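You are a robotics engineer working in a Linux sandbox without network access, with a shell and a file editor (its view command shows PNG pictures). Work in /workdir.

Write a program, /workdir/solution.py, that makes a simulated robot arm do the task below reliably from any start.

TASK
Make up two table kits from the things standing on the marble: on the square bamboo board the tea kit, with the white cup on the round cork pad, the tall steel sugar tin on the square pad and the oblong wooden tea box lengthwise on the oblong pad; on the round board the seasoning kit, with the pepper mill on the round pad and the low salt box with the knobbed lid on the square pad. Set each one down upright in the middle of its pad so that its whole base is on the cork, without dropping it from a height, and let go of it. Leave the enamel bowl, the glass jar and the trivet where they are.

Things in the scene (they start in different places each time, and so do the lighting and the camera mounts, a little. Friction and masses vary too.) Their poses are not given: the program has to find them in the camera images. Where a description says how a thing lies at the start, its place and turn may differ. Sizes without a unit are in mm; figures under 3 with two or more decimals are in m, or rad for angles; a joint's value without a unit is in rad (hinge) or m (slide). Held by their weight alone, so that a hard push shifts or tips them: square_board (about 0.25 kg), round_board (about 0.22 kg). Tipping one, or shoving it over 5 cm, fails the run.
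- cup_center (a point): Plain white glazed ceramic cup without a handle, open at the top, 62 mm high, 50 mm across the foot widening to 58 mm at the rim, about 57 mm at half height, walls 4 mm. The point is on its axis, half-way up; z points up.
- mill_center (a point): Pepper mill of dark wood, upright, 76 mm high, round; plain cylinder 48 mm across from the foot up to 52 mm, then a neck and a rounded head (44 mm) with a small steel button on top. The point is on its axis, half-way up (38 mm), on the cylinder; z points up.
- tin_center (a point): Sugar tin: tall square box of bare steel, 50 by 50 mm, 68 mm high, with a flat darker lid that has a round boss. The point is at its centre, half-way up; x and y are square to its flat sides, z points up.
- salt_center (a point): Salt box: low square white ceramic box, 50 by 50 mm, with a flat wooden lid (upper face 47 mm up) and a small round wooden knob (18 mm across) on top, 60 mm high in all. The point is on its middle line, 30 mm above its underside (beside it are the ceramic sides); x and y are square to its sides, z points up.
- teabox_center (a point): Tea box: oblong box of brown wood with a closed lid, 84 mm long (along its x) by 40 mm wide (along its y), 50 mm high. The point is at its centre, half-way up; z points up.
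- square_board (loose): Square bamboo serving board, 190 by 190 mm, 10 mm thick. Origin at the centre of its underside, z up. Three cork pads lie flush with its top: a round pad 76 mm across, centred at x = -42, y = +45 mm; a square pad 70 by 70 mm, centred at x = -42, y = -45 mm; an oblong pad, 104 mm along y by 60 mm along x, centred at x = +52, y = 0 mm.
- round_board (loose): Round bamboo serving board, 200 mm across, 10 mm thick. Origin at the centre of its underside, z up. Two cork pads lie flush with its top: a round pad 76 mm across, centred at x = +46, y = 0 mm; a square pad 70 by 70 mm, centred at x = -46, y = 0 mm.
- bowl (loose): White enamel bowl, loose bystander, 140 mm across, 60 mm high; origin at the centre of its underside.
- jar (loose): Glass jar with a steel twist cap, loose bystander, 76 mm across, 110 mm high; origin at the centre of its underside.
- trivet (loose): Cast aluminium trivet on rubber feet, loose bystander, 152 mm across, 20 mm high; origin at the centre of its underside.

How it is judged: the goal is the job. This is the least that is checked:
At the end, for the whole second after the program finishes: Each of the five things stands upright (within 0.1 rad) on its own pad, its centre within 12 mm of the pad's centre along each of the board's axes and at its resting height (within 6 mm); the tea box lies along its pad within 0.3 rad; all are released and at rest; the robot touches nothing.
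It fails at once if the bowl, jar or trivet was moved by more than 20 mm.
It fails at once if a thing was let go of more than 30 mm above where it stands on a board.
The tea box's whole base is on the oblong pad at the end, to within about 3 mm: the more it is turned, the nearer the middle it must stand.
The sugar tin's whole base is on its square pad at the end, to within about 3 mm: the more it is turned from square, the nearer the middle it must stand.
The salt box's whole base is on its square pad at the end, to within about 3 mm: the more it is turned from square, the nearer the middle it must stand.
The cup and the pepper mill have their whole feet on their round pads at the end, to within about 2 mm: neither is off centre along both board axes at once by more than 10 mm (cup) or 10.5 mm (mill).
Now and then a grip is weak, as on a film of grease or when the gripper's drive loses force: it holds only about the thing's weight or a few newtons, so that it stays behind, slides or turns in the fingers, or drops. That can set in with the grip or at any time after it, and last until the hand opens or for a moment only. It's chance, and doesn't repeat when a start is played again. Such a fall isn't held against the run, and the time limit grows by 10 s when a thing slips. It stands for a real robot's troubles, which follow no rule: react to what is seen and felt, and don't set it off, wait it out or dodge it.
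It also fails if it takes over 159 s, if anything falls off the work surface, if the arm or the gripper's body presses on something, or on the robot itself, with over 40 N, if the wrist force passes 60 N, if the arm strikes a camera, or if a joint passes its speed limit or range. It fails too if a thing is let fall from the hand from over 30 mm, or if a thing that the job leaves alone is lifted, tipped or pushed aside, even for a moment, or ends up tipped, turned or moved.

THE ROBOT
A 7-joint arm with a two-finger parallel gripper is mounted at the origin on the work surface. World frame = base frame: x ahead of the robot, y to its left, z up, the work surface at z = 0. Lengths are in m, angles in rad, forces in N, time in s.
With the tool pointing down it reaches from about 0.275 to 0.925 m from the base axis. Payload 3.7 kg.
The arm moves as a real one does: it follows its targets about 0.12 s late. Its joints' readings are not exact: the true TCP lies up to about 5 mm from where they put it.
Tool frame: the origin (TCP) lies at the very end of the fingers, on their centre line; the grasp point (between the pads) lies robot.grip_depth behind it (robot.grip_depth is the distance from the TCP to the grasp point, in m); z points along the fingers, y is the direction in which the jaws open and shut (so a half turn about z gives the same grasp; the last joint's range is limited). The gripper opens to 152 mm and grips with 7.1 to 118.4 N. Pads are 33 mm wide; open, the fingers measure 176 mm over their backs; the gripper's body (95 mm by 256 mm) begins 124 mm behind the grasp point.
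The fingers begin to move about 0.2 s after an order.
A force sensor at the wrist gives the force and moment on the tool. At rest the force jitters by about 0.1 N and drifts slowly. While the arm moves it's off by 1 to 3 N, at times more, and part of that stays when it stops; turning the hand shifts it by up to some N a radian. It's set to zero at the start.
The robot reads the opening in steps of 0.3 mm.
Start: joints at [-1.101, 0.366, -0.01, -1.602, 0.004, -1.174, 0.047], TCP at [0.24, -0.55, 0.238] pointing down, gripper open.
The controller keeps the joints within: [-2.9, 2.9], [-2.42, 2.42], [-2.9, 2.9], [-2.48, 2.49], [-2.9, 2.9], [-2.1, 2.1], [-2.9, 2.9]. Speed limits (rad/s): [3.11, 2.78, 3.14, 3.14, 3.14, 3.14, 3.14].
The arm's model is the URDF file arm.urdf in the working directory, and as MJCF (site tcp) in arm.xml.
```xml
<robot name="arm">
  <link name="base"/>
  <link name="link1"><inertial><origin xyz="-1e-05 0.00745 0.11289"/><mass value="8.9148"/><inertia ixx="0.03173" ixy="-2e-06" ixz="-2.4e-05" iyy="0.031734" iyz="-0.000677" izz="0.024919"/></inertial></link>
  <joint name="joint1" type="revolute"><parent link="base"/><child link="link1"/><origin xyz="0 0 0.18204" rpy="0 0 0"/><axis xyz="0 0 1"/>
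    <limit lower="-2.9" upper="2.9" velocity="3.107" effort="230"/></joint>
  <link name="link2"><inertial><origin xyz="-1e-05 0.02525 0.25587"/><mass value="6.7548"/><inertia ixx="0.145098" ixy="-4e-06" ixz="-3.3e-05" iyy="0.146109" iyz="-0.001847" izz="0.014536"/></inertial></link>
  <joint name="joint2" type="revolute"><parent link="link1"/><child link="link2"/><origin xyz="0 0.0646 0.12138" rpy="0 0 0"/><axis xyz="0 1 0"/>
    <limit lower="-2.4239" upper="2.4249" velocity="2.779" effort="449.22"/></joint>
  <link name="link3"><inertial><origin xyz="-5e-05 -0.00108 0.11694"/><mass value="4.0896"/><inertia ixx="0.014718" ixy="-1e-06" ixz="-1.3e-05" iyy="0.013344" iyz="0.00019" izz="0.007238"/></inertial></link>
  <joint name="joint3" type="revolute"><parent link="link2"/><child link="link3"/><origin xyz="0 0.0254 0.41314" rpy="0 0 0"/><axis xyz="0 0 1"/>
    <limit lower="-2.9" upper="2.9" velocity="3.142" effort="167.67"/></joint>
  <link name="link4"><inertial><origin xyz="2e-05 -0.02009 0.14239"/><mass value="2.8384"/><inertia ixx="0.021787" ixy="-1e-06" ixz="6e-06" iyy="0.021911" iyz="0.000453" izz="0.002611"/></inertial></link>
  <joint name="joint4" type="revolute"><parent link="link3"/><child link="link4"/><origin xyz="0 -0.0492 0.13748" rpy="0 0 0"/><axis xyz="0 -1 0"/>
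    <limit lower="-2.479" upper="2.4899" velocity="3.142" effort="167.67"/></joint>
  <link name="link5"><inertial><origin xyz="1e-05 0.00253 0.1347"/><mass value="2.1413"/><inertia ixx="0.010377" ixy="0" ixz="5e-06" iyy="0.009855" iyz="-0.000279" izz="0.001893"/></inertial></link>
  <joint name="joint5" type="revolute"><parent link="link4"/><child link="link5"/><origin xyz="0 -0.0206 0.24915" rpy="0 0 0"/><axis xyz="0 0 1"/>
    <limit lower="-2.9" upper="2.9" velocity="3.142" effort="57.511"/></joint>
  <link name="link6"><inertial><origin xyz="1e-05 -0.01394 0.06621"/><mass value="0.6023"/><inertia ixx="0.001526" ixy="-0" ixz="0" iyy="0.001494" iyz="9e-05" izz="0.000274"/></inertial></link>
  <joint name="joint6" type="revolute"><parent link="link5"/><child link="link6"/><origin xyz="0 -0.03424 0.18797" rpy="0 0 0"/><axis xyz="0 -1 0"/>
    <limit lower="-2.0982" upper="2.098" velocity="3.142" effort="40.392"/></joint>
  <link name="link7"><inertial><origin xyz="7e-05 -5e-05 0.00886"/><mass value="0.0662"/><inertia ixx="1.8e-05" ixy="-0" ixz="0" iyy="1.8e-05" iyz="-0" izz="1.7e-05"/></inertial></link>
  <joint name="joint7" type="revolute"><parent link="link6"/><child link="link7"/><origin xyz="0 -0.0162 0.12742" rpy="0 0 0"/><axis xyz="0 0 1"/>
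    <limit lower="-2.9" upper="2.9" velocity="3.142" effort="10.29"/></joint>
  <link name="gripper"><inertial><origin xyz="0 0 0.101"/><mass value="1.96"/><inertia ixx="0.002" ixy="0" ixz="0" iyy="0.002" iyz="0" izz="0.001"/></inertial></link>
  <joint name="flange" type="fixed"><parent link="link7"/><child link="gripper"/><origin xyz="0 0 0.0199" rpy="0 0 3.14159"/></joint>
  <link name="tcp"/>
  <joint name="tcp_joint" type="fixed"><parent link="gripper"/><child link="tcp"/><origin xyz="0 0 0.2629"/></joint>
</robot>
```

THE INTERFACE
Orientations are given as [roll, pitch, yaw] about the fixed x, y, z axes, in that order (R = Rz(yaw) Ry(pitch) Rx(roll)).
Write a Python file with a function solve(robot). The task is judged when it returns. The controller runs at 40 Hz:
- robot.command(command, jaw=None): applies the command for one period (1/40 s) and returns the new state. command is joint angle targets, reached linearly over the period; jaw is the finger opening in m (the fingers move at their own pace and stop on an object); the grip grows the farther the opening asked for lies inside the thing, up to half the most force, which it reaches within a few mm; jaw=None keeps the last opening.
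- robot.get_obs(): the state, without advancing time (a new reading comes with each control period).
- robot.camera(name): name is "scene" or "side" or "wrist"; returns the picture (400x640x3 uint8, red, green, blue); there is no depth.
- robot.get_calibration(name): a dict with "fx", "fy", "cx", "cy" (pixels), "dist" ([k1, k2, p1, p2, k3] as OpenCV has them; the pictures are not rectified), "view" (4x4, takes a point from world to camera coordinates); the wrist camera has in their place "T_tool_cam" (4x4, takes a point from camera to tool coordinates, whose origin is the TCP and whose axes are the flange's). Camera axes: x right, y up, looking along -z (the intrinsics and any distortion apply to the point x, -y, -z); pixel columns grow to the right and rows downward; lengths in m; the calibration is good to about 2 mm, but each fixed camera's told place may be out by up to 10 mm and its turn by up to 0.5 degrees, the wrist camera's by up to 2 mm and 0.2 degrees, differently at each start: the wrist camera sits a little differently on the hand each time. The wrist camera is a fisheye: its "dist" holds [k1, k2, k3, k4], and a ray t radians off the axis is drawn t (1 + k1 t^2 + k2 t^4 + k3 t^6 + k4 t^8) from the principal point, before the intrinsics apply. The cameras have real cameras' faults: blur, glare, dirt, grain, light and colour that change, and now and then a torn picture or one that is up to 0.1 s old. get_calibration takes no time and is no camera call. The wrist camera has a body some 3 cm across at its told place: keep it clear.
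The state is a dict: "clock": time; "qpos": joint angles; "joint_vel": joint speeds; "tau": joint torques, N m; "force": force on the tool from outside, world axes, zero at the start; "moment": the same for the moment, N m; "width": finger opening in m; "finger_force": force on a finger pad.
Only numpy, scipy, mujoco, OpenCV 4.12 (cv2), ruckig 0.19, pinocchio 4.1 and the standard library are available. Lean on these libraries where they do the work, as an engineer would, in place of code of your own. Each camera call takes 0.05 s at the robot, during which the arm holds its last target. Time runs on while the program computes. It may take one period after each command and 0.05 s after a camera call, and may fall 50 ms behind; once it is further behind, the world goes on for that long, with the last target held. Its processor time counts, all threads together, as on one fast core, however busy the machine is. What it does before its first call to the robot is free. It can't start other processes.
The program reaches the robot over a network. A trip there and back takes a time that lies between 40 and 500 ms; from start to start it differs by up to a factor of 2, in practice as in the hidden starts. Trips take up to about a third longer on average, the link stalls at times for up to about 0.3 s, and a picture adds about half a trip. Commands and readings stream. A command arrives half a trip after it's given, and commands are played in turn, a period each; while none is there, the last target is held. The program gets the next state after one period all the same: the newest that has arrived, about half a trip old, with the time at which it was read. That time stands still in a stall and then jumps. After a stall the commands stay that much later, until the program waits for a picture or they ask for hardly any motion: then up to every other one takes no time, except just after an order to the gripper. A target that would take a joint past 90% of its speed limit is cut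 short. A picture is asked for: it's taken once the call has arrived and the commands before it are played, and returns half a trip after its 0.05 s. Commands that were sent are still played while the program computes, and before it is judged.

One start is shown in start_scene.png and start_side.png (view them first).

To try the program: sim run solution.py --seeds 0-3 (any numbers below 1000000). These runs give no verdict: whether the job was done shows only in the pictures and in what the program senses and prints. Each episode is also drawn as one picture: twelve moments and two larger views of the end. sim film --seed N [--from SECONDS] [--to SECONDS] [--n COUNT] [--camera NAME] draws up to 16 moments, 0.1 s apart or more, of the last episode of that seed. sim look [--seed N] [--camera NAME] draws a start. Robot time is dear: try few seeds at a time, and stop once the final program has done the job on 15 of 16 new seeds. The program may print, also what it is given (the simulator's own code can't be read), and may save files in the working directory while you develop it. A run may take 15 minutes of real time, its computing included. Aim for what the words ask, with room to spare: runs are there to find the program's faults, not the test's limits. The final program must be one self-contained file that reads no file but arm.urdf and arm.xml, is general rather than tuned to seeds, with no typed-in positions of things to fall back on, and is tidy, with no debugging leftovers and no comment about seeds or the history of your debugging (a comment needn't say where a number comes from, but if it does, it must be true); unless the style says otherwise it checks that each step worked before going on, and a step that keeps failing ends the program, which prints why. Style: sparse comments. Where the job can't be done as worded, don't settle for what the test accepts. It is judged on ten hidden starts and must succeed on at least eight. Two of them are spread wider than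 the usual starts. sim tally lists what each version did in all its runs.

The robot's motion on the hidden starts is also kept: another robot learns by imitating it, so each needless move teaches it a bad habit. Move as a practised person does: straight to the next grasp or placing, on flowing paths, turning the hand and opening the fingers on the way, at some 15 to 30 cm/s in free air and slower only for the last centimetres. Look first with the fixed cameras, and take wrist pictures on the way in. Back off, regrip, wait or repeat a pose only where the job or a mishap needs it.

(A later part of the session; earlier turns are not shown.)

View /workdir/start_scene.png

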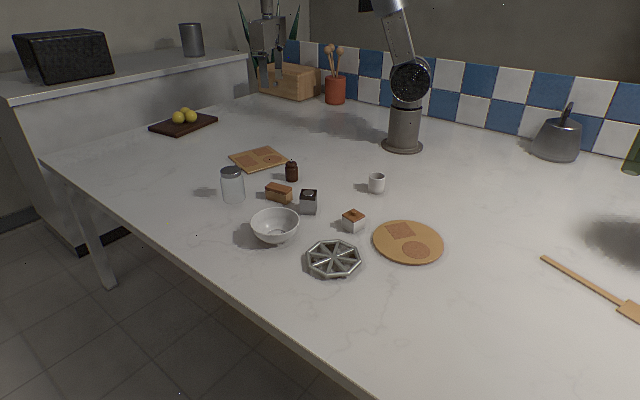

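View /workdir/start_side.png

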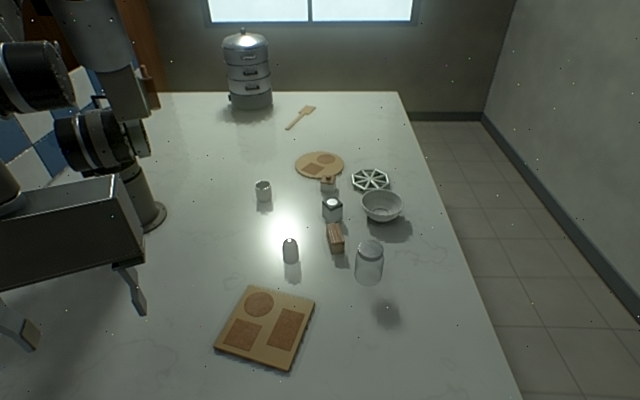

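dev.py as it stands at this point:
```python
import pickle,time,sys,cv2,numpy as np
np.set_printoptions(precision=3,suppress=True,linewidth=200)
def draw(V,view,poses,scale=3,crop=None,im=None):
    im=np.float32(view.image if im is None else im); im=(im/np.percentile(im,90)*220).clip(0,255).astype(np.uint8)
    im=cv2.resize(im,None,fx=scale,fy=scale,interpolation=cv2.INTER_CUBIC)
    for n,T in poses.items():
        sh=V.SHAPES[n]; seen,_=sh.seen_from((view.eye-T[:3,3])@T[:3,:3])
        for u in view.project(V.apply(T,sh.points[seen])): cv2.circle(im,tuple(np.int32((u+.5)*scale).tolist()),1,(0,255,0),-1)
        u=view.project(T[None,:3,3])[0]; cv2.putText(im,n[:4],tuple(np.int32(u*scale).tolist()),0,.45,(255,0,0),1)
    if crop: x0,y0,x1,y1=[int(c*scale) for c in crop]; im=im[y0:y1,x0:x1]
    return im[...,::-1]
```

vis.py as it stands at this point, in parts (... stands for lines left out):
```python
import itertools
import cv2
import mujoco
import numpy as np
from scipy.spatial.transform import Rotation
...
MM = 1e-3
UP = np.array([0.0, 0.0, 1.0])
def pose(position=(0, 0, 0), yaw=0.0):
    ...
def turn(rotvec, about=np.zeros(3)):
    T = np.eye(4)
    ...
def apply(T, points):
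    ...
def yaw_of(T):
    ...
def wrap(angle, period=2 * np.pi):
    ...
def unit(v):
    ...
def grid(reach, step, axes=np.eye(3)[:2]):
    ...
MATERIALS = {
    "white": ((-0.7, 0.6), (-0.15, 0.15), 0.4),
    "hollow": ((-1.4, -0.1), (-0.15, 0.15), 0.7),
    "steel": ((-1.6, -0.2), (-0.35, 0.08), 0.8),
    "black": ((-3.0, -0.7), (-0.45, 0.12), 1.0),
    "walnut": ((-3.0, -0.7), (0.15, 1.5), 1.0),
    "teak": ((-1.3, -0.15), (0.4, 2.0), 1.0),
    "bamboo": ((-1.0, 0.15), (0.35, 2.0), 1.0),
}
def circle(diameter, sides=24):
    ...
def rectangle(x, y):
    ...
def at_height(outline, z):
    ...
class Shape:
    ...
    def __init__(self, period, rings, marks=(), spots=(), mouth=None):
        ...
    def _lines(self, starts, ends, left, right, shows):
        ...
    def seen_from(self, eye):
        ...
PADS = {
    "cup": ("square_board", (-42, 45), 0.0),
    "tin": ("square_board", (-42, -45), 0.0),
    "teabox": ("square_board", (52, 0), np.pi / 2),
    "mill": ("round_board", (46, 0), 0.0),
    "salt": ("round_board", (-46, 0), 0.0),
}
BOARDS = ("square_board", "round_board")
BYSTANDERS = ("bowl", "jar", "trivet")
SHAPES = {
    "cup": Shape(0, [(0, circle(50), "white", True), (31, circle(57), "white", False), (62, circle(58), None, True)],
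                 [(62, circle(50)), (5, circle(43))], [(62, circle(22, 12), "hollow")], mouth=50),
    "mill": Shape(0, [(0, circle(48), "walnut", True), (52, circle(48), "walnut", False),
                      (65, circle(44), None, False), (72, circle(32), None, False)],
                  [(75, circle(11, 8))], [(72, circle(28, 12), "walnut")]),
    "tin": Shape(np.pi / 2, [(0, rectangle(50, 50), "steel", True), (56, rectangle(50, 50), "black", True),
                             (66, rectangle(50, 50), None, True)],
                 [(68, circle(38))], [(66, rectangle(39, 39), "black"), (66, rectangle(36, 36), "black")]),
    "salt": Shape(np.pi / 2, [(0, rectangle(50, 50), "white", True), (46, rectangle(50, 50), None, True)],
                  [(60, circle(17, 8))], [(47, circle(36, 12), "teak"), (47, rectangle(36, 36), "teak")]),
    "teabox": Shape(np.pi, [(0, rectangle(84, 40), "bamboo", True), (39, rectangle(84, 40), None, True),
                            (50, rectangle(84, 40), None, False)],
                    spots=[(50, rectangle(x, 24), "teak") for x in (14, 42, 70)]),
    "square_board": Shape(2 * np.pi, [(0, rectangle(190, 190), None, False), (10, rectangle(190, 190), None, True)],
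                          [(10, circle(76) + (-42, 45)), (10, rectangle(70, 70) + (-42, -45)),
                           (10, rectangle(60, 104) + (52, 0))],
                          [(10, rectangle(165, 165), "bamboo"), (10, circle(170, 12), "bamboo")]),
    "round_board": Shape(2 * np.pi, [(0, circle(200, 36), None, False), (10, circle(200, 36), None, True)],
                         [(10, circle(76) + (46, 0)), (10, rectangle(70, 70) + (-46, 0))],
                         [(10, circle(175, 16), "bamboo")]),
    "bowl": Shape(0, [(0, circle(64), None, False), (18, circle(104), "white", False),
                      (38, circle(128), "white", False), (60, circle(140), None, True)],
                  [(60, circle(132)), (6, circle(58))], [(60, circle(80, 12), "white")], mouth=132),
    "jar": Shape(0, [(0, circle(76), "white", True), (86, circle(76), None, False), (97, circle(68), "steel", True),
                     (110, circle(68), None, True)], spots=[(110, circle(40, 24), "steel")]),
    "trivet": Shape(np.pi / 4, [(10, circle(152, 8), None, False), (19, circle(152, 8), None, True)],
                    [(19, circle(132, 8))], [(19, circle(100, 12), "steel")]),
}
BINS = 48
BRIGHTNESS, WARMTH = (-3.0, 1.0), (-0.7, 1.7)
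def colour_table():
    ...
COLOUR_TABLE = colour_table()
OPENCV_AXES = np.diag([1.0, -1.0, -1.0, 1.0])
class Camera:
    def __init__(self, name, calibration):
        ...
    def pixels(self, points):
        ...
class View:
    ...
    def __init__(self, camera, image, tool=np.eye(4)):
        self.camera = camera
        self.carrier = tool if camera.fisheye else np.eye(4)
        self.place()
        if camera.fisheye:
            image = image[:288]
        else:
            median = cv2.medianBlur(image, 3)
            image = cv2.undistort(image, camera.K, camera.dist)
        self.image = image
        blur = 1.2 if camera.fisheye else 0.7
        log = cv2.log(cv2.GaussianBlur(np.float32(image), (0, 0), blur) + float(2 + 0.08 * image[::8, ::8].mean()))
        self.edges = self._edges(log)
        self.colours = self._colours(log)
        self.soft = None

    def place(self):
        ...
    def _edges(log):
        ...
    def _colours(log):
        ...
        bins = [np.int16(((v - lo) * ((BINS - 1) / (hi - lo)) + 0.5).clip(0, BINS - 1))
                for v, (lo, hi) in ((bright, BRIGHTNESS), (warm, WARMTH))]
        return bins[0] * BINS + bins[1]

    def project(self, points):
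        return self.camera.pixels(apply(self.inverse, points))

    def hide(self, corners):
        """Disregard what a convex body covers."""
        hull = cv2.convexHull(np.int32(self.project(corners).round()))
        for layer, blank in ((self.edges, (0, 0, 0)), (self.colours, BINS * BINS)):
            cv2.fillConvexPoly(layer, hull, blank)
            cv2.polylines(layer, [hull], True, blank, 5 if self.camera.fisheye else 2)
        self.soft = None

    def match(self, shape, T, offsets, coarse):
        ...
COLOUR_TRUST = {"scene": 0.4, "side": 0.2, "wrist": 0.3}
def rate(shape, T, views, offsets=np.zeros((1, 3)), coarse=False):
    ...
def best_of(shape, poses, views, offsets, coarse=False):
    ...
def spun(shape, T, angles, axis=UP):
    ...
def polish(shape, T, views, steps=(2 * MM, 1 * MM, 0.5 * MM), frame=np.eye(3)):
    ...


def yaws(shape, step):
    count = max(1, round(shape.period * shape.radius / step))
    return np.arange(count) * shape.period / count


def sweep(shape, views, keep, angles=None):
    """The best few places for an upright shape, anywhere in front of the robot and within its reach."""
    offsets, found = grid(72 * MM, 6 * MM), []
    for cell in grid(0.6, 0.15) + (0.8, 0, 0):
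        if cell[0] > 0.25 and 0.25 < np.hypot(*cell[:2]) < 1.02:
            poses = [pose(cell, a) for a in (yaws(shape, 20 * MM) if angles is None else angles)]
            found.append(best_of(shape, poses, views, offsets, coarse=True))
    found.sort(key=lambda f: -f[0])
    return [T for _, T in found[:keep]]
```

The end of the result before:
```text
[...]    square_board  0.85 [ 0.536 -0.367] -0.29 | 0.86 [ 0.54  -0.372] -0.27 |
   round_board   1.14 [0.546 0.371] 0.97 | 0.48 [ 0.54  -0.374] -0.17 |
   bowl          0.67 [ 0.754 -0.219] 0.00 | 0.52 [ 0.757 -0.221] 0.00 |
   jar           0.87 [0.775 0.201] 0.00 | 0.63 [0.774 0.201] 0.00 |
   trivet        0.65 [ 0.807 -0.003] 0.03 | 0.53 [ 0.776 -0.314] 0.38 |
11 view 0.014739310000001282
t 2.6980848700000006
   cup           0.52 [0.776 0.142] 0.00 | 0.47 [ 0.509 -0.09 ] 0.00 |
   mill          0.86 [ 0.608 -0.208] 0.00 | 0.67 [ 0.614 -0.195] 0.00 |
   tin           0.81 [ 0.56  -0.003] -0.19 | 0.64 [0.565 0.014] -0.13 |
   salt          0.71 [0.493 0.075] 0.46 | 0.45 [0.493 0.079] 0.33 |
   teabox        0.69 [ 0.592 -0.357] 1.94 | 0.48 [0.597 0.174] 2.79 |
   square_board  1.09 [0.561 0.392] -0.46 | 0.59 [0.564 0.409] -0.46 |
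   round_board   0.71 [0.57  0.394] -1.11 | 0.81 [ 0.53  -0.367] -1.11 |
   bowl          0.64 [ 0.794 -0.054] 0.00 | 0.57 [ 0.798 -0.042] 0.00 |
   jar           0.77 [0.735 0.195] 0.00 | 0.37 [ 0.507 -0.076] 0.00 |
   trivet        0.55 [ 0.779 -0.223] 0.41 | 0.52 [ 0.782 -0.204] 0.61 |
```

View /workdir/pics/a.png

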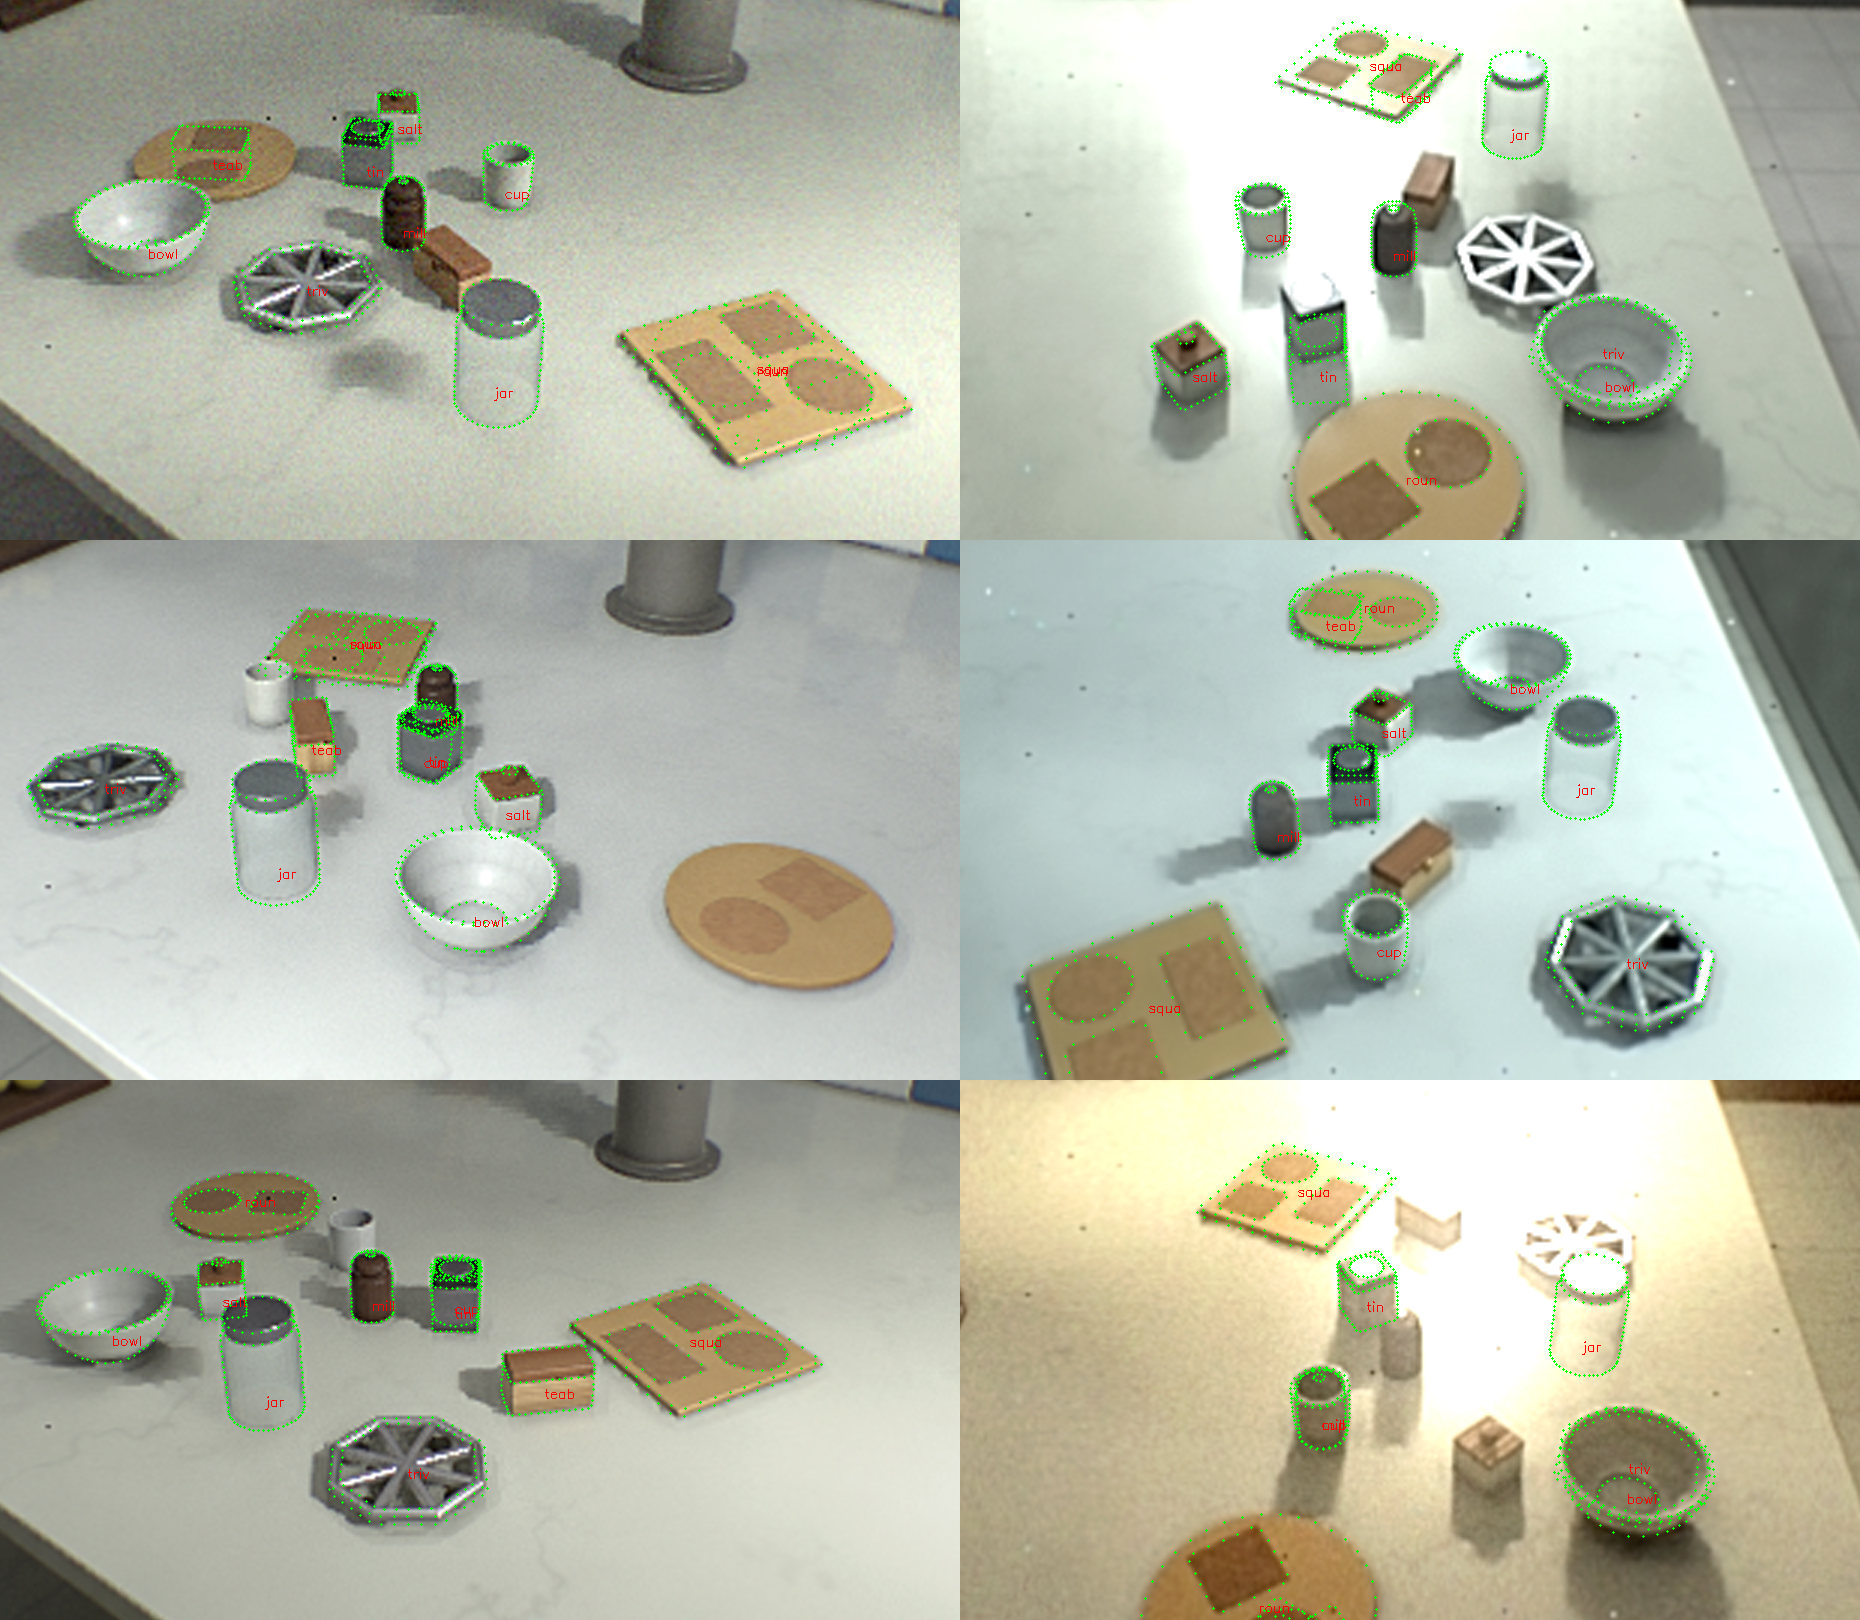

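```bash
cd /workdir; for s in $(seq 12 59); do for c in scene side; do p=$(sim look --seed $s --camera $c | awk '{print $2}'); mv $p looks/${s}_$c.png; done; done
cat > reg.py <<'E'
# approximate calibrations for the `sim look` pictures, from the fixed decor (offline tests only)
from dev import *
from scipy.optimize import least_squares
from scipy.spatial.transform import Rotation as R
d=pickle.load(open('data/s7.pkl','rb'))
F={'scene':[(412,140,0,22),(567,261,0,14),(190,122,.015,22),(575,145,.02,22),(618,300,0,20),(340,92,.02,14),(58,152,0,14)],
   'side':[(392,86,0,14),(297,114,0,16),(243,92,.02,22),(146,214,0,16),(148,300,.255,20),(40,337,.25,20)]}
def g(im):
    l=np.log(cv2.GaussianBlur(np.float32(im),(0,0),1.2)+8); m=np.sqrt((cv2.Sobel(l,-1,1,0)**2+cv2.Sobel(l,-1,0,1)**2).sum(2)); return np.sqrt(m)
A=np.diag([1,-1,-1,1.]); out={}
for c,i in (('scene',0),('side',1)):
    cal=d['cal'][c]; K=np.array([[cal['fx'],0,cal['cx']],[0,cal['fy'],cal['cy']],[0,0,1]]); M=np.linalg.inv(cal['view'])@A
    ref=g(d['shots'][i][1]); P=[]
    for u,v,z,r in F[c]:
        n=cv2.undistortPoints(np.array([[[u,v]]],float),K,cal['dist'])[0,0]; ray=M[:3,:3]@[*n,1]; P.append(M[:3,3]+ray*(z-M[2,3])/ray[2])
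    P=np.array(P)
    for s in range(60):
        im=cv2.imread(f'looks/{s}_{c}.png')[...,::-1].copy(); G=cv2.copyMakeBorder(g(im),60,60,60,60,cv2.BORDER_REPLICATE); U=[]
        for u,v,z,r in F[c]:
            m=cv2.matchTemplate(G[v+60-r-30:v+60+r+30,u+60-r-30:u+60+r+30],ref[v-r:v+r,u-r:u+r],cv2.TM_CCOEFF_NORMED)
            m=cv2.resize(m,None,fx=4,fy=4,interpolation=cv2.INTER_CUBIC); y,x=np.unravel_index(m.argmax(),m.shape); U.append((u+(x-1.5)/4-30,v+(y-1.5)/4-30))
        def mk(x):
            N=M.copy(); N[:3,:3]=R.from_rotvec(x[:3]).as_matrix()@M[:3,:3]; N[:3,3]+=x[3:]; return np.linalg.inv(N)
        def res(x):
            W=mk(x); return np.r_[(cv2.projectPoints(P@W[:3,:3].T+W[:3,3],np.zeros(3),np.zeros(3),K,cal['dist'])[0][:,0]-U).ravel(),x/.03]
        r=least_squares(res,np.zeros(6),loss='soft_l1')
        o=out.setdefault(s,{'cal':{},'shots':[]}); o['cal'][c]=dict(cal,view=A@mk(r.x)); o['shots'].append((c,im,None,None))
        if abs(r.fun).max()>3: print(s,c,abs(r.fun).max().round(1),r.x)
pickle.dump(out,open('data/looks.pkl','wb'))
E
python3 reg.py
python3 - <<'E'
s=open('vis.py').read()
s=s[:s.index('def sweep(')].replace("            median = cv2.medianBlur(image, 3)\n","")
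s+='''def workspace(step):
    points = grid(0.7, step) + (0.6, 0, 0)
    return points, (points[:, 0] > 0.15) & (abs(np.hypot(*points[:, :2].T) - 0.63) < 0.39)


def align(view, seen, true):
    """Turn a fixed camera so that points it placed at `seen` come to lie at `true`."""
    rotation, _ = Rotation.align_vectors(unit(np.array(true) - view.eye), unit(np.array(seen) - view.eye))
    view.camera.mount = turn(rotation.as_rotvec(), view.eye) @ view.camera.mount
    view.place()


def find_boards(views):
    """Find both boards in each fixed view, and bring the views to agree on them."""
    points, inside = workspace(10 * MM)
    bamboo = sum(COLOUR_TABLE[list(MATERIALS).index("bamboo")][v.sample(v.colours, points)] for v in views)
    bamboo = cv2.GaussianBlur(bamboo.reshape(round(len(points) ** 0.5), -1), (0, 0), 5).ravel()
    fits, offsets = {}, grid(36 * MM, 6 * MM)
    for spot in range(2):
        centre = points[inside][bamboo[inside].argmax()]
        inside &= np.linalg.norm(points - centre, axis=1) > 0.2
        for name in BOARDS:
            shape = SHAPES[name]
            poses = [pose(centre, a) for a in yaws(shape, 17.5 * MM)]
            rough = [[best_of(shape, [T], [v], offsets, coarse=True) for v in views] for T in poses]
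            rough.sort(key=lambda each: -total(each))
            fits[name, spot] = max(([polish(shape, T, [v], (3 * MM, 1.5 * MM)) for v, (_, T) in zip(views, each)]
                                    for each in rough[:4]), key=total)
    spots = max(((0, 1), (1, 0)), key=lambda spots: sum(total(fits[key]) for key in zip(BOARDS, spots)))
    seen = np.array([[T for _, T in fits[key]] for key in zip(BOARDS, spots)])
    agreed = seen[..., :3, 3].mean(axis=1)
    for i, view in enumerate(views):
        align(view, seen[:, i, :3, 3], agreed)
    return {name: polish(SHAPES[name], pose(agreed[i], yaw_of(seen[i, 0])), views, (3 * MM, 1.5 * MM))
            for i, name in enumerate(BOARDS)}


def total(fits):
    return sum(score for score, _ in fits)


def busy_cells(views):
    """Patches of the workspace where every view shows some structure, as (centre, offsets)."""
    points, inside = workspace(6 * MM)
    points = points[inside]
    for view in views:
        busy = cv2.blur(np.hypot(view.edges[..., 0], view.edges[..., 1]) + 0.15 * (1 - view.edges[..., 2]), (25, 25))
        points = points[view.sample(busy, points + UP * 45 * MM) > BUSY]
    cells = np.floor(points / 0.09) @ (1, 100, 0)
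    patches = [points[cells == cell] for cell in np.unique(cells)]
    return [(p.mean(0), p - p.mean(0)) for p in patches]

BUSY=0.11

def overlaps(name, T, others):
    def core(n):
        return abs(SHAPES[n].corners[:, :2]).max(0).min()
    return any(np.linalg.norm(T[:2, 3] - S[:2, 3]) < core(name) + core(n) - 5 * MM for n, S in others.items())


def find_all(views):
    """Name -> (score, pose). The clearest match is taken first, and its pixels are denied to the rest."""
    found = find_boards(views)
    cells, options = busy_cells(views), {}
    for name in (*PADS, *BYSTANDERS):
        shape = SHAPES[name]
        rough = [best_of(shape, [pose(centre, a) for a in yaws(shape, 20 * MM)], views, offsets, coarse=True)
                 for centre, offsets in cells]
        rough = [fit for fit in rough if not overlaps(name, fit[1], {n: found[n][1] for n in BOARDS})]
        rough.sort(key=lambda fit: -fit[0])
        options[name] = [polish(shape, T, views, (2 * MM,))[1] for _, T in rough[:10]]
    while options:
        taken = {n: T for n, (_, T) in found.items()}
        score, name, T = max(((rate(SHAPES[n], T, views)[0] - overlaps(n, T, taken), n, T)
                              for n in options for T in options[n]), key=lambda option: option[0])
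        found[name] = polish(SHAPES[name], T, views, (1.5 * MM,))
        del options[name]
        for view in views:
            view.hide(apply(found[name][1], SHAPES[name].corners))
    return found
'''
s=s.replace('''    def hide(self''','''    def sample(self, layer, points):
        u, v = np.int32(self.project(points).round()).T
        return layer[v.clip(0, layer.shape[0] - 1), u.clip(0, layer.shape[1] - 1)]

    def hide(self''')
open('vis.py','w').write(s)
E
cat > t2.py <<'E'
from dev import *
import vis as V
from vis import *
from multiprocessing import Pool
L=pickle.load(open('data/looks.pkl','rb'))
def f(s):
    d=L[s]
    t=time.process_time()
    views=[View(Camera(c,d['cal'][c]),im) for c,im,_,_ in d['shots'][:2]]
    c=busy_cells(views)
    F=find_all(views); t=time.process_time()-t
    P={n:T for n,(_,T) in F.items()}
    im=draw(V,views[0],P,1.5,(180,125,500,300)).copy(); cv2.putText(im,str(s),(5,20),0,.7,(0,0,0),2)
    return f'{s} t{t:.2f} cells {len(c)} {sum(len(o) for _,o in c)} '+' '.join(f'{n[:4]} {F[n][0]:.2f}' for n in SHAPES),im,P
R=Pool(4).map(f,range(60))
for r in R: print(r[0])
for k in range(3): cv2.imwrite(f'pics/a{k}.png',np.vstack([np.hstack([r[1] for r in R[k*20+i*4:k*20+i*4+4]]) for i in range(5)]))
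pickle.dump([r[2] for r in R],open('data/found.pkl','wb'))
E
export OPENBLAS_NUM_THREADS=1; python3 t2.py
```

View /workdir/pics/a0.png

```text
0 scene 4.3 [0.034 0.002 0.012 0.007 0.025 0.033]
1 scene 10.8 [ 0.002 -0.045 -0.025  0.004  0.01   0.089]
3 scene 3.3 [0.021 0.004 0.001 0.021 0.013 0.019]
5 scene 14.3 [0.037 0.024 0.025 0.008 0.012 0.018]
6 scene 4.7 [ 0.029  0.006 -0.005  0.004  0.016  0.023]
10 scene 3.7 [0.031 0.001 0.022 0.007 0.027 0.016]
14 scene 8.8 [ 0.02  -0.028  0.005  0.026  0.017  0.089]
15 scene 6.2 [0.037 0.025 0.005 0.007 0.004 0.007]
19 scene 7.7 [ 0.015  0.034 -0.008  0.033  0.015  0.007]
20 scene 3.0 [ 0.02  -0.009 -0.01   0.016  0.014  0.032]
21 scene 4.5 [ 0.019 -0.019 -0.022  0.006  0.011  0.024]
22 scene 11.2 [0.006 0.014 0.016 0.026 0.033 0.035]
23 scene 7.9 [0.02  0.045 0.019 0.014 0.025 0.015]
26 scene 7.9 [ 0.001  0.015 -0.002  0.014  0.006  0.009]
29 scene 4.3 [0.011 0.031 0.008 0.028 0.016 0.023]
33 scene 4.3 [-0.004  0.008  0.014  0.024  0.039  0.031]
34 scene 8.5 [ 0.023 -0.008  0.023  0.004  0.036  0.033]
35 scene 5.6 [ 0.011  0.015 -0.006  0.021  0.026  0.013]
38 scene 11.5 [ 0.005  0.009 -0.01   0.002  0.009  0.002]
40 scene 9.5 [0.017 0.025 0.018 0.026 0.034 0.009]
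41 scene 4.6 [ 0.033  0.015  0.004 -0.002  0.011  0.016]
42 scene 17.8 [0.046 0.018 0.031 0.002 0.008 0.01 ]
45 scene 8.5 [0.021 0.03  0.021 0.014 0.024 0.02 ]
46 scene 8.5 [ 0.017 -0.017  0.043  0.018  0.042  0.098]
55 scene 12.3 [0.013 0.051 0.02  0.009 0.017 0.005]
56 scene 7.2 [0.018 0.012 0.002 0.013 0.007 0.023]
58 scene 12.4 [-0.002  0.003  0.002  0.012  0.025  0.02 ]
0 side 6.0 [ 0.01  -0.032  0.021  0.016  0.009 -0.021]
3 side 4.4 [ 0.007 -0.027  0.014 -0.004  0.027 -0.021]
4 side 8.4 [ 0.002 -0.022  0.061  0.033 -0.005  0.007]
5 side 4.4 [ 0.009 -0.002 -0.008  0.     0.021 -0.002]
6 side 6.9 [ 0.019 -0.037  0.055  0.026  0.001 -0.009]
9 side 4.1 [-0.01  -0.031  0.036  0.038  0.023  0.012]
10 side 4.5 [-0.01  -0.038  0.047  0.036  0.022  0.011]
11 side 7.5 [-0.    -0.014  0.044  0.022  0.005  0.014]
12 side 5.1 [-0.004 -0.007 -0.021  0.001  0.023  0.01 ]
13 side 4.0 [ 0.009 -0.023  0.006  0.005  0.013  0.004]
14 side 3.1 [ 0.009 -0.019  0.007  0.009  0.004 -0.003]
15 side 12.7 [ 0.002 -0.03   0.007  0.013  0.016  0.009]
17 side 3.6 [ 0.011 -0.016  0.007  0.015 -0.002 -0.019]
18 side 5.0 [-0.016 -0.004 -0.014  0.008  0.015  0.011]
19 side 4.8 [ 0.024 -0.037  0.053  0.013  0.006 -0.   ]
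22 side 17.6 [ 0.023 -0.018  0.023  0.024  0.005  0.009]
25 side 7.3 [-0.004 -0.008  0.     0.023  0.004  0.011]
26 side 5.7 [-0.004 -0.002 -0.022  0.004  0.025  0.008]
29 side 5.7 [ 0.02  -0.022  0.02   0.02   0.001 -0.011]
30 side 8.4 [ 0.004 -0.049  0.037  0.044  0.008  0.033]
32 side 3.9 [ 0.032 -0.034  0.047  0.015 -0.001 -0.017]
35 side 7.0 [ 0.009 -0.032  0.027  0.021  0.004  0.   ]
36 side 4.1 [ 0.014 -0.023  0.032  0.012  0.003  0.015]
37 side 4.9 [ 0.012 -0.031  0.051  0.019  0.002 -0.005]
40 side 21.7 [ 0.025 -0.036  0.028  0.02   0.004 -0.018]
41 side 4.7 [ 0.007 -0.023 -0.006  0.009  0.018 -0.004]
43 side 4.7 [ 0.009 -0.013  0.021  0.007  0.015  0.011]
45 side 10.7 [-0.015 -0.013  0.026  0.034  0.007  0.018]
47 side 5.9 [ 0.003 -0.015  0.014  0.021  0.002 -0.007]
49 side 6.5 [ 0.013 -0.035  0.033  0.005  0.025 -0.015]
55 side 5.5 [-0.01  -0.001 -0.017  0.01   0.012  0.013]
56 side 6.7 [ 0.031 -0.003  0.008  0.023 -0.001 -0.009]
58 side 3.2 [ 0.013 -0.032  0.047  0.012 -0.002 -0.017]
59 side 3.9 [-0.013 -0.029  0.037  0.013  0.003  0.014]
0 t1.87 cells 80 9796 cup 0.52 mill 0.62 tin 0.64 salt 0.54 teab 0.64 squa 0.81 roun 0.77 bowl 0.56 jar 0.62 triv 0.53
1 t1.76 cells 75 9706 cup 0.35 mill 0.46 tin 0.51 salt 0.52 teab 0.52 squa 0.60 roun 0.55 bowl 0.45 jar 0.50 triv 0.49
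2 t1.69 cells 79 11045 cup 0.56 mill 0.74 tin 0.71 salt 0.56 teab 0.76 squa 0.81 roun 0.91 bowl 0.55 jar 0.61 triv 0.50
3 t1.50 cells 74 9413 cup 0.53 mill 0.59 tin 0.58 salt 0.49 teab 0.61 squa 0.96 roun 0.80 bowl 0.56 jar 0.58 triv 0.55
4 t1.85 cells 78 10602 cup 0.49 mill 0.69 tin 0.64 salt 0.45 teab 0.63 squa 0.82 roun 0.93 bowl 0.55 jar 0.58 triv 0.57
5 t1.63 cells 65 8525 cup 0.51 mill 0.66 tin 0.67 salt 0.54 teab 0.82 squa 0.77 roun 0.79 bowl 0.53 jar 0.60 triv 0.56
6 t1.73 cells 92 11377 cup 0.43 mill 0.75 tin 0.67 salt 0.49 teab 0.59 squa 0.90 roun 0.97 bowl 0.47 jar 0.57 triv 0.53
7 t1.67 cells 90 10874 cup 0.51 mill 0.70 tin 0.53 salt 0.53 teab 0.56 squa 0.85 roun 0.77 bowl 0.59 jar 0.71 triv 0.53
8 t2.22 cells 101 12480 cup 0.54 mill 0.71 tin 0.61 salt 0.41 teab 0.72 squa 0.74 roun 0.89 bowl 0.56 jar 0.68 triv 0.55
9 t1.64 cells 66 9263 cup 0.53 mill 0.64 tin 0.67 salt 0.54 teab 0.63 squa 0.80 roun 0.88 bowl 0.58 jar 0.69 triv 0.59
10 t1.67 cells 89 10893 cup 0.49 mill 0.54 tin 0.67 salt 0.51 teab 0.69 squa 0.80 roun 0.79 bowl 0.52 jar 0.53 triv 0.53
11 t1.62 cells 91 9950 cup 0.43 mill 0.74 tin 0.71 salt 0.52 teab 0.57 squa 0.84 roun 0.91 bowl 0.56 jar 0.43 triv 0.54
12 t1.92 cells 81 10570 cup 0.51 mill 0.68 tin 0.68 salt 0.60 teab 0.66 squa 0.79 roun 0.88 bowl 0.56 jar 0.62 triv 0.62
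13 t1.66 cells 66 9007 cup 0.47 mill 0.71 tin 0.71 salt 0.51 teab 0.75 squa 0.89 roun 1.00 bowl 0.48 jar 0.52 triv 0.54
14 t1.46 cells 65 9475 cup 0.47 mill 0.70 tin 0.58 salt 0.43 teab 0.56 squa 0.70 roun 0.61 bowl 0.41 jar 0.39 triv 0.50
15 t1.47 cells 73 9170 cup 0.48 mill 0.75 tin 0.68 salt 0.53 teab 0.61 squa 0.82 roun 0.96 bowl 0.52 jar 0.66 triv 0.62
16 t1.47 cells 71 9179 cup 0.49 mill 0.84 tin 0.67 salt 0.57 teab 0.85 squa 0.78 roun 0.96 bowl 0.55 jar 0.68 triv 0.57
17 t1.64 cells 83 10259 cup 0.48 mill 0.72 tin 0.71 salt 0.42 teab 0.66 squa 0.83 roun 0.90 bowl 0.56 jar 0.68 triv 0.56
18 t1.52 cells 71 8772 cup 0.49 mill 0.70 tin 0.56 salt 0.67 teab 0.56 squa 0.82 roun 0.89 bowl 0.57 jar 0.56 triv 0.52
19 t1.52 cells 72 8337 cup 0.46 mill 0.74 tin 0.67 salt 0.47 teab 0.70 squa 0.82 roun 0.90 bowl 0.54 jar 0.67 triv 0.54
20 t1.63 cells 80 10421 cup 0.54 mill 0.65 tin 0.61 salt 0.48 teab 0.79 squa 0.92 roun 0.83 bowl 0.55 jar 0.56 triv 0.57
21 t1.59 cells 72 9785 cup 0.49 mill 0.57 tin 0.71 salt 0.46 teab 0.59 squa 0.84 roun 0.90 bowl 0.49 jar 0.56 triv 0.51
22 t2.05 cells 99 13697 cup 0.51 mill 0.70 tin 0.65 salt 0.53 teab 0.72 squa 0.91 roun 0.90 bowl 0.55 jar 0.69 triv 0.59
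23 t1.85 cells 87 10449 cup 0.50 mill 0.71 tin 0.64 salt 0.54 teab 0.76 squa 0.87 roun 0.95 bowl 0.51 jar 0.68 triv 0.53
24 t1.54 cells 79 10024 cup 0.54 mill 0.75 tin 0.61 salt 0.55 teab 0.58 squa 0.84 roun 0.89 bowl 0.54 jar 0.65 triv 0.53
25 t1.77 cells 87 11337 cup 0.50 mill 0.73 tin 0.74 salt 0.62 teab 0.89 squa 0.96 roun 0.90 bowl 0.47 jar 0.61 triv 0.57
26 t1.56 cells 74 8692 cup 0.50 mill 0.68 tin 0.62 salt 0.53 teab 0.65 squa 0.95 roun 0.92 bowl 0.53 jar 0.46 triv 0.53
27 t1.82 cells 88 10719 cup 0.52 mill 0.69 tin 0.68 salt 0.52 teab 0.67 squa 0.84 roun 0.80 bowl 0.59 jar 0.72 triv 0.58
28 t1.84 cells 100 12140 cup 0.53 mill 0.69 tin 0.68 salt 0.51 teab 0.66 squa 0.82 roun 0.90 bowl 0.56 jar 0.55 triv 0.58
29 t1.91 cells 91 11161 cup 0.49 mill 0.65 tin 0.62 salt 0.54 teab 0.67 squa 0.77 roun 0.73 bowl 0.59 jar 0.68 triv 0.55
30 t1.79 cells 85 10061 cup 0.48 mill 0.81 tin 0.56 salt 0.55 teab 0.83 squa 0.91 roun 0.82 bowl 0.42 jar 0.43 triv 0.52
31 t1.59 cells 69 8286 cup 0.43 mill 0.48 tin 0.57 salt 0.45 teab 0.74 squa 0.83 roun 0.67 bowl 0.49 jar 0.51 triv 0.48
32 t1.80 cells 76 10014 cup 0.53 mill 0.67 tin 0.68 salt 0.56 teab 0.75 squa 0.83 roun 0.90 bowl 0.59 jar 0.56 triv 0.58
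33 t2.04 cells 94 11022 cup 0.48 mill 0.69 tin 0.61 salt 0.52 teab 0.72 squa 0.72 roun 0.90 bowl 0.57 jar 0.59 triv 0.59
34 t1.88 cells 87 10627 cup 0.54 mill 0.66 tin 0.67 salt 0.48 teab 0.66 squa 0.91 roun 0.89 bowl 0.60 jar 0.59 triv 0.55
35 t2.02 cells 80 10384 cup 0.47 mill 0.68 tin 0.71 salt 0.56 teab 0.70 squa 0.92 roun 0.97 bowl 0.57 jar 0.58 triv 0.52
36 t1.80 cells 75 9521 cup 0.50 mill 0.65 tin 0.67 salt 0.48 teab 0.64 squa 0.93 roun 0.97 bowl 0.55 jar 0.63 triv 0.59
37 t2.06 cells 88 12066 cup 0.54 mill 0.67 tin 0.66 salt 0.53 teab 0.69 squa 0.90 roun 0.91 bowl 0.58 jar 0.70 triv 0.59
38 t2.00 cells 81 10674 cup 0.41 mill 0.77 tin 0.63 salt 0.57 teab 0.83 squa 0.97 roun 0.89 bowl 0.51 jar 0.62 triv 0.54
39 t1.94 cells 82 10008 cup 0.54 mill 0.68 tin 0.67 salt 0.59 teab 0.58 squa 0.73 roun 0.85 bowl 0.59 jar 0.60 triv 0.58
40 t2.37 cells 98 13915 cup 0.51 mill 0.69 tin 0.69 salt 0.51 teab 0.78 squa 0.94 roun 0.96 bowl 0.59 jar 0.68 triv 0.55
41 t1.73 cells 74 9249 cup 0.52 mill 0.72 tin 0.61 salt 0.54 teab 0.69 squa 0.98 roun 0.79 bowl 0.53 jar 0.54 triv 0.57
42 t1.93 cells 78 9123 cup 0.51 mill 0.69 tin 0.68 salt 0.45 teab 0.72 squa 0.91 roun 0.82 bowl 0.50 jar 0.50 triv 0.56
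43 t1.84 cells 77 8810 cup 0.50 mill 0.65 tin 0.63 salt 0.54 teab 0.51 squa 0.88 roun 0.90 bowl 0.56 jar 0.63 triv 0.58
44 t1.96 cells 82 10579 cup 0.48 mill 0.64 tin 0.62 salt 0.52 teab 0.64 squa 0.84 roun 0.88 bowl 0.52 jar 0.56 triv 0.55
45 t1.82 cells 79 10007 cup 0.53 mill 0.70 tin 0.66 salt 0.56 teab 0.58 squa 0.71 roun 0.72 bowl 0.57 jar 0.58 triv 0.55
46 t2.06 cells 83 10827 cup 0.41 mill 0.67 tin 0.53 salt 0.50 teab 0.59 squa 0.62 roun 0.64 bowl 0.38 jar 0.43 triv 0.46
47 t2.08 cells 88 11192 cup 0.52 mill 0.63 tin 0.67 salt 0.51 teab 0.58 squa 0.72 roun 0.82 bowl 0.52 jar 0.61 triv 0.54
48 t1.94 cells 84 10181 cup 0.50 mill 0.58 tin 0.65 salt 0.53 teab 0.63 squa 0.78 roun 0.77 bowl 0.51 jar 0.58 triv 0.49
49 t1.87 cells 72 10258 cup 0.47 mill 0.74 tin 0.66 salt 0.57 teab 0.73 squa 0.92 roun 0.92 bowl 0.52 jar 0.62 triv 0.47
50 t1.80 cells 84 10704 cup 0.55 mill 0.32 tin 0.62 salt 0.45 teab 0.65 squa 0.78 roun 0.89 bowl 0.60 jar 0.65 triv 0.54
51 t1.64 cells 81 9759 cup 0.51 mill 0.71 tin 0.62 salt 0.36 teab 0.46 squa 0.75 roun 0.80 bowl 0.53 jar 0.52 triv 0.55
52 t1.99 cells 82 10939 cup 0.55 mill 0.63 tin 0.56 salt 0.47 teab 0.72 squa 0.65 roun 0.76 bowl 0.60 jar 0.61 triv 0.55
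53 t1.76 cells 72 9481 cup 0.49 mill 0.70 tin 0.65 salt 0.50 teab 0.81 squa 0.79 roun 0.81 bowl 0.54 jar 0.68 triv 0.54
54 t1.87 cells 91 11722 cup 0.54 mill 0.60 tin 0.55 salt 0.58 teab 0.60 squa 0.83 roun 0.71 bowl 0.57 jar 0.59 triv 0.57
55 t1.72 cells 79 9648 cup 0.54 mill 0.62 tin 0.62 salt 0.48 teab 0.69 squa 0.79 roun 0.83 bowl 0.58 jar 0.61 triv 0.56
56 t1.94 cells 76 10033 cup 0.53 mill 0.66 tin 0.61 salt 0.47 teab 0.71 squa 0.87 roun 0.84 bowl 0.55 jar 0.54 triv 0.51
57 t1.82 cells 79 10394 cup 0.51 mill 0.63 tin 0.65 salt 0.57 teab 0.86 squa 0.78 roun 0.86 bowl 0.57 jar 0.66 triv 0.54
58 t1.53 cells 66 9019 cup 0.61 mill 0.74 tin 0.67 salt 0.57 teab 0.76 squa 0.89 roun 1.01 bowl 0.54 jar 0.66 triv 0.57
59 t1.77 cells 84 10369 cup 0.54 mill 0.71 tin 0.55 salt 0.52 teab 0.72 squa 0.86 roun 0.79 bowl 0.58 jar 0.59 triv 0.59
```

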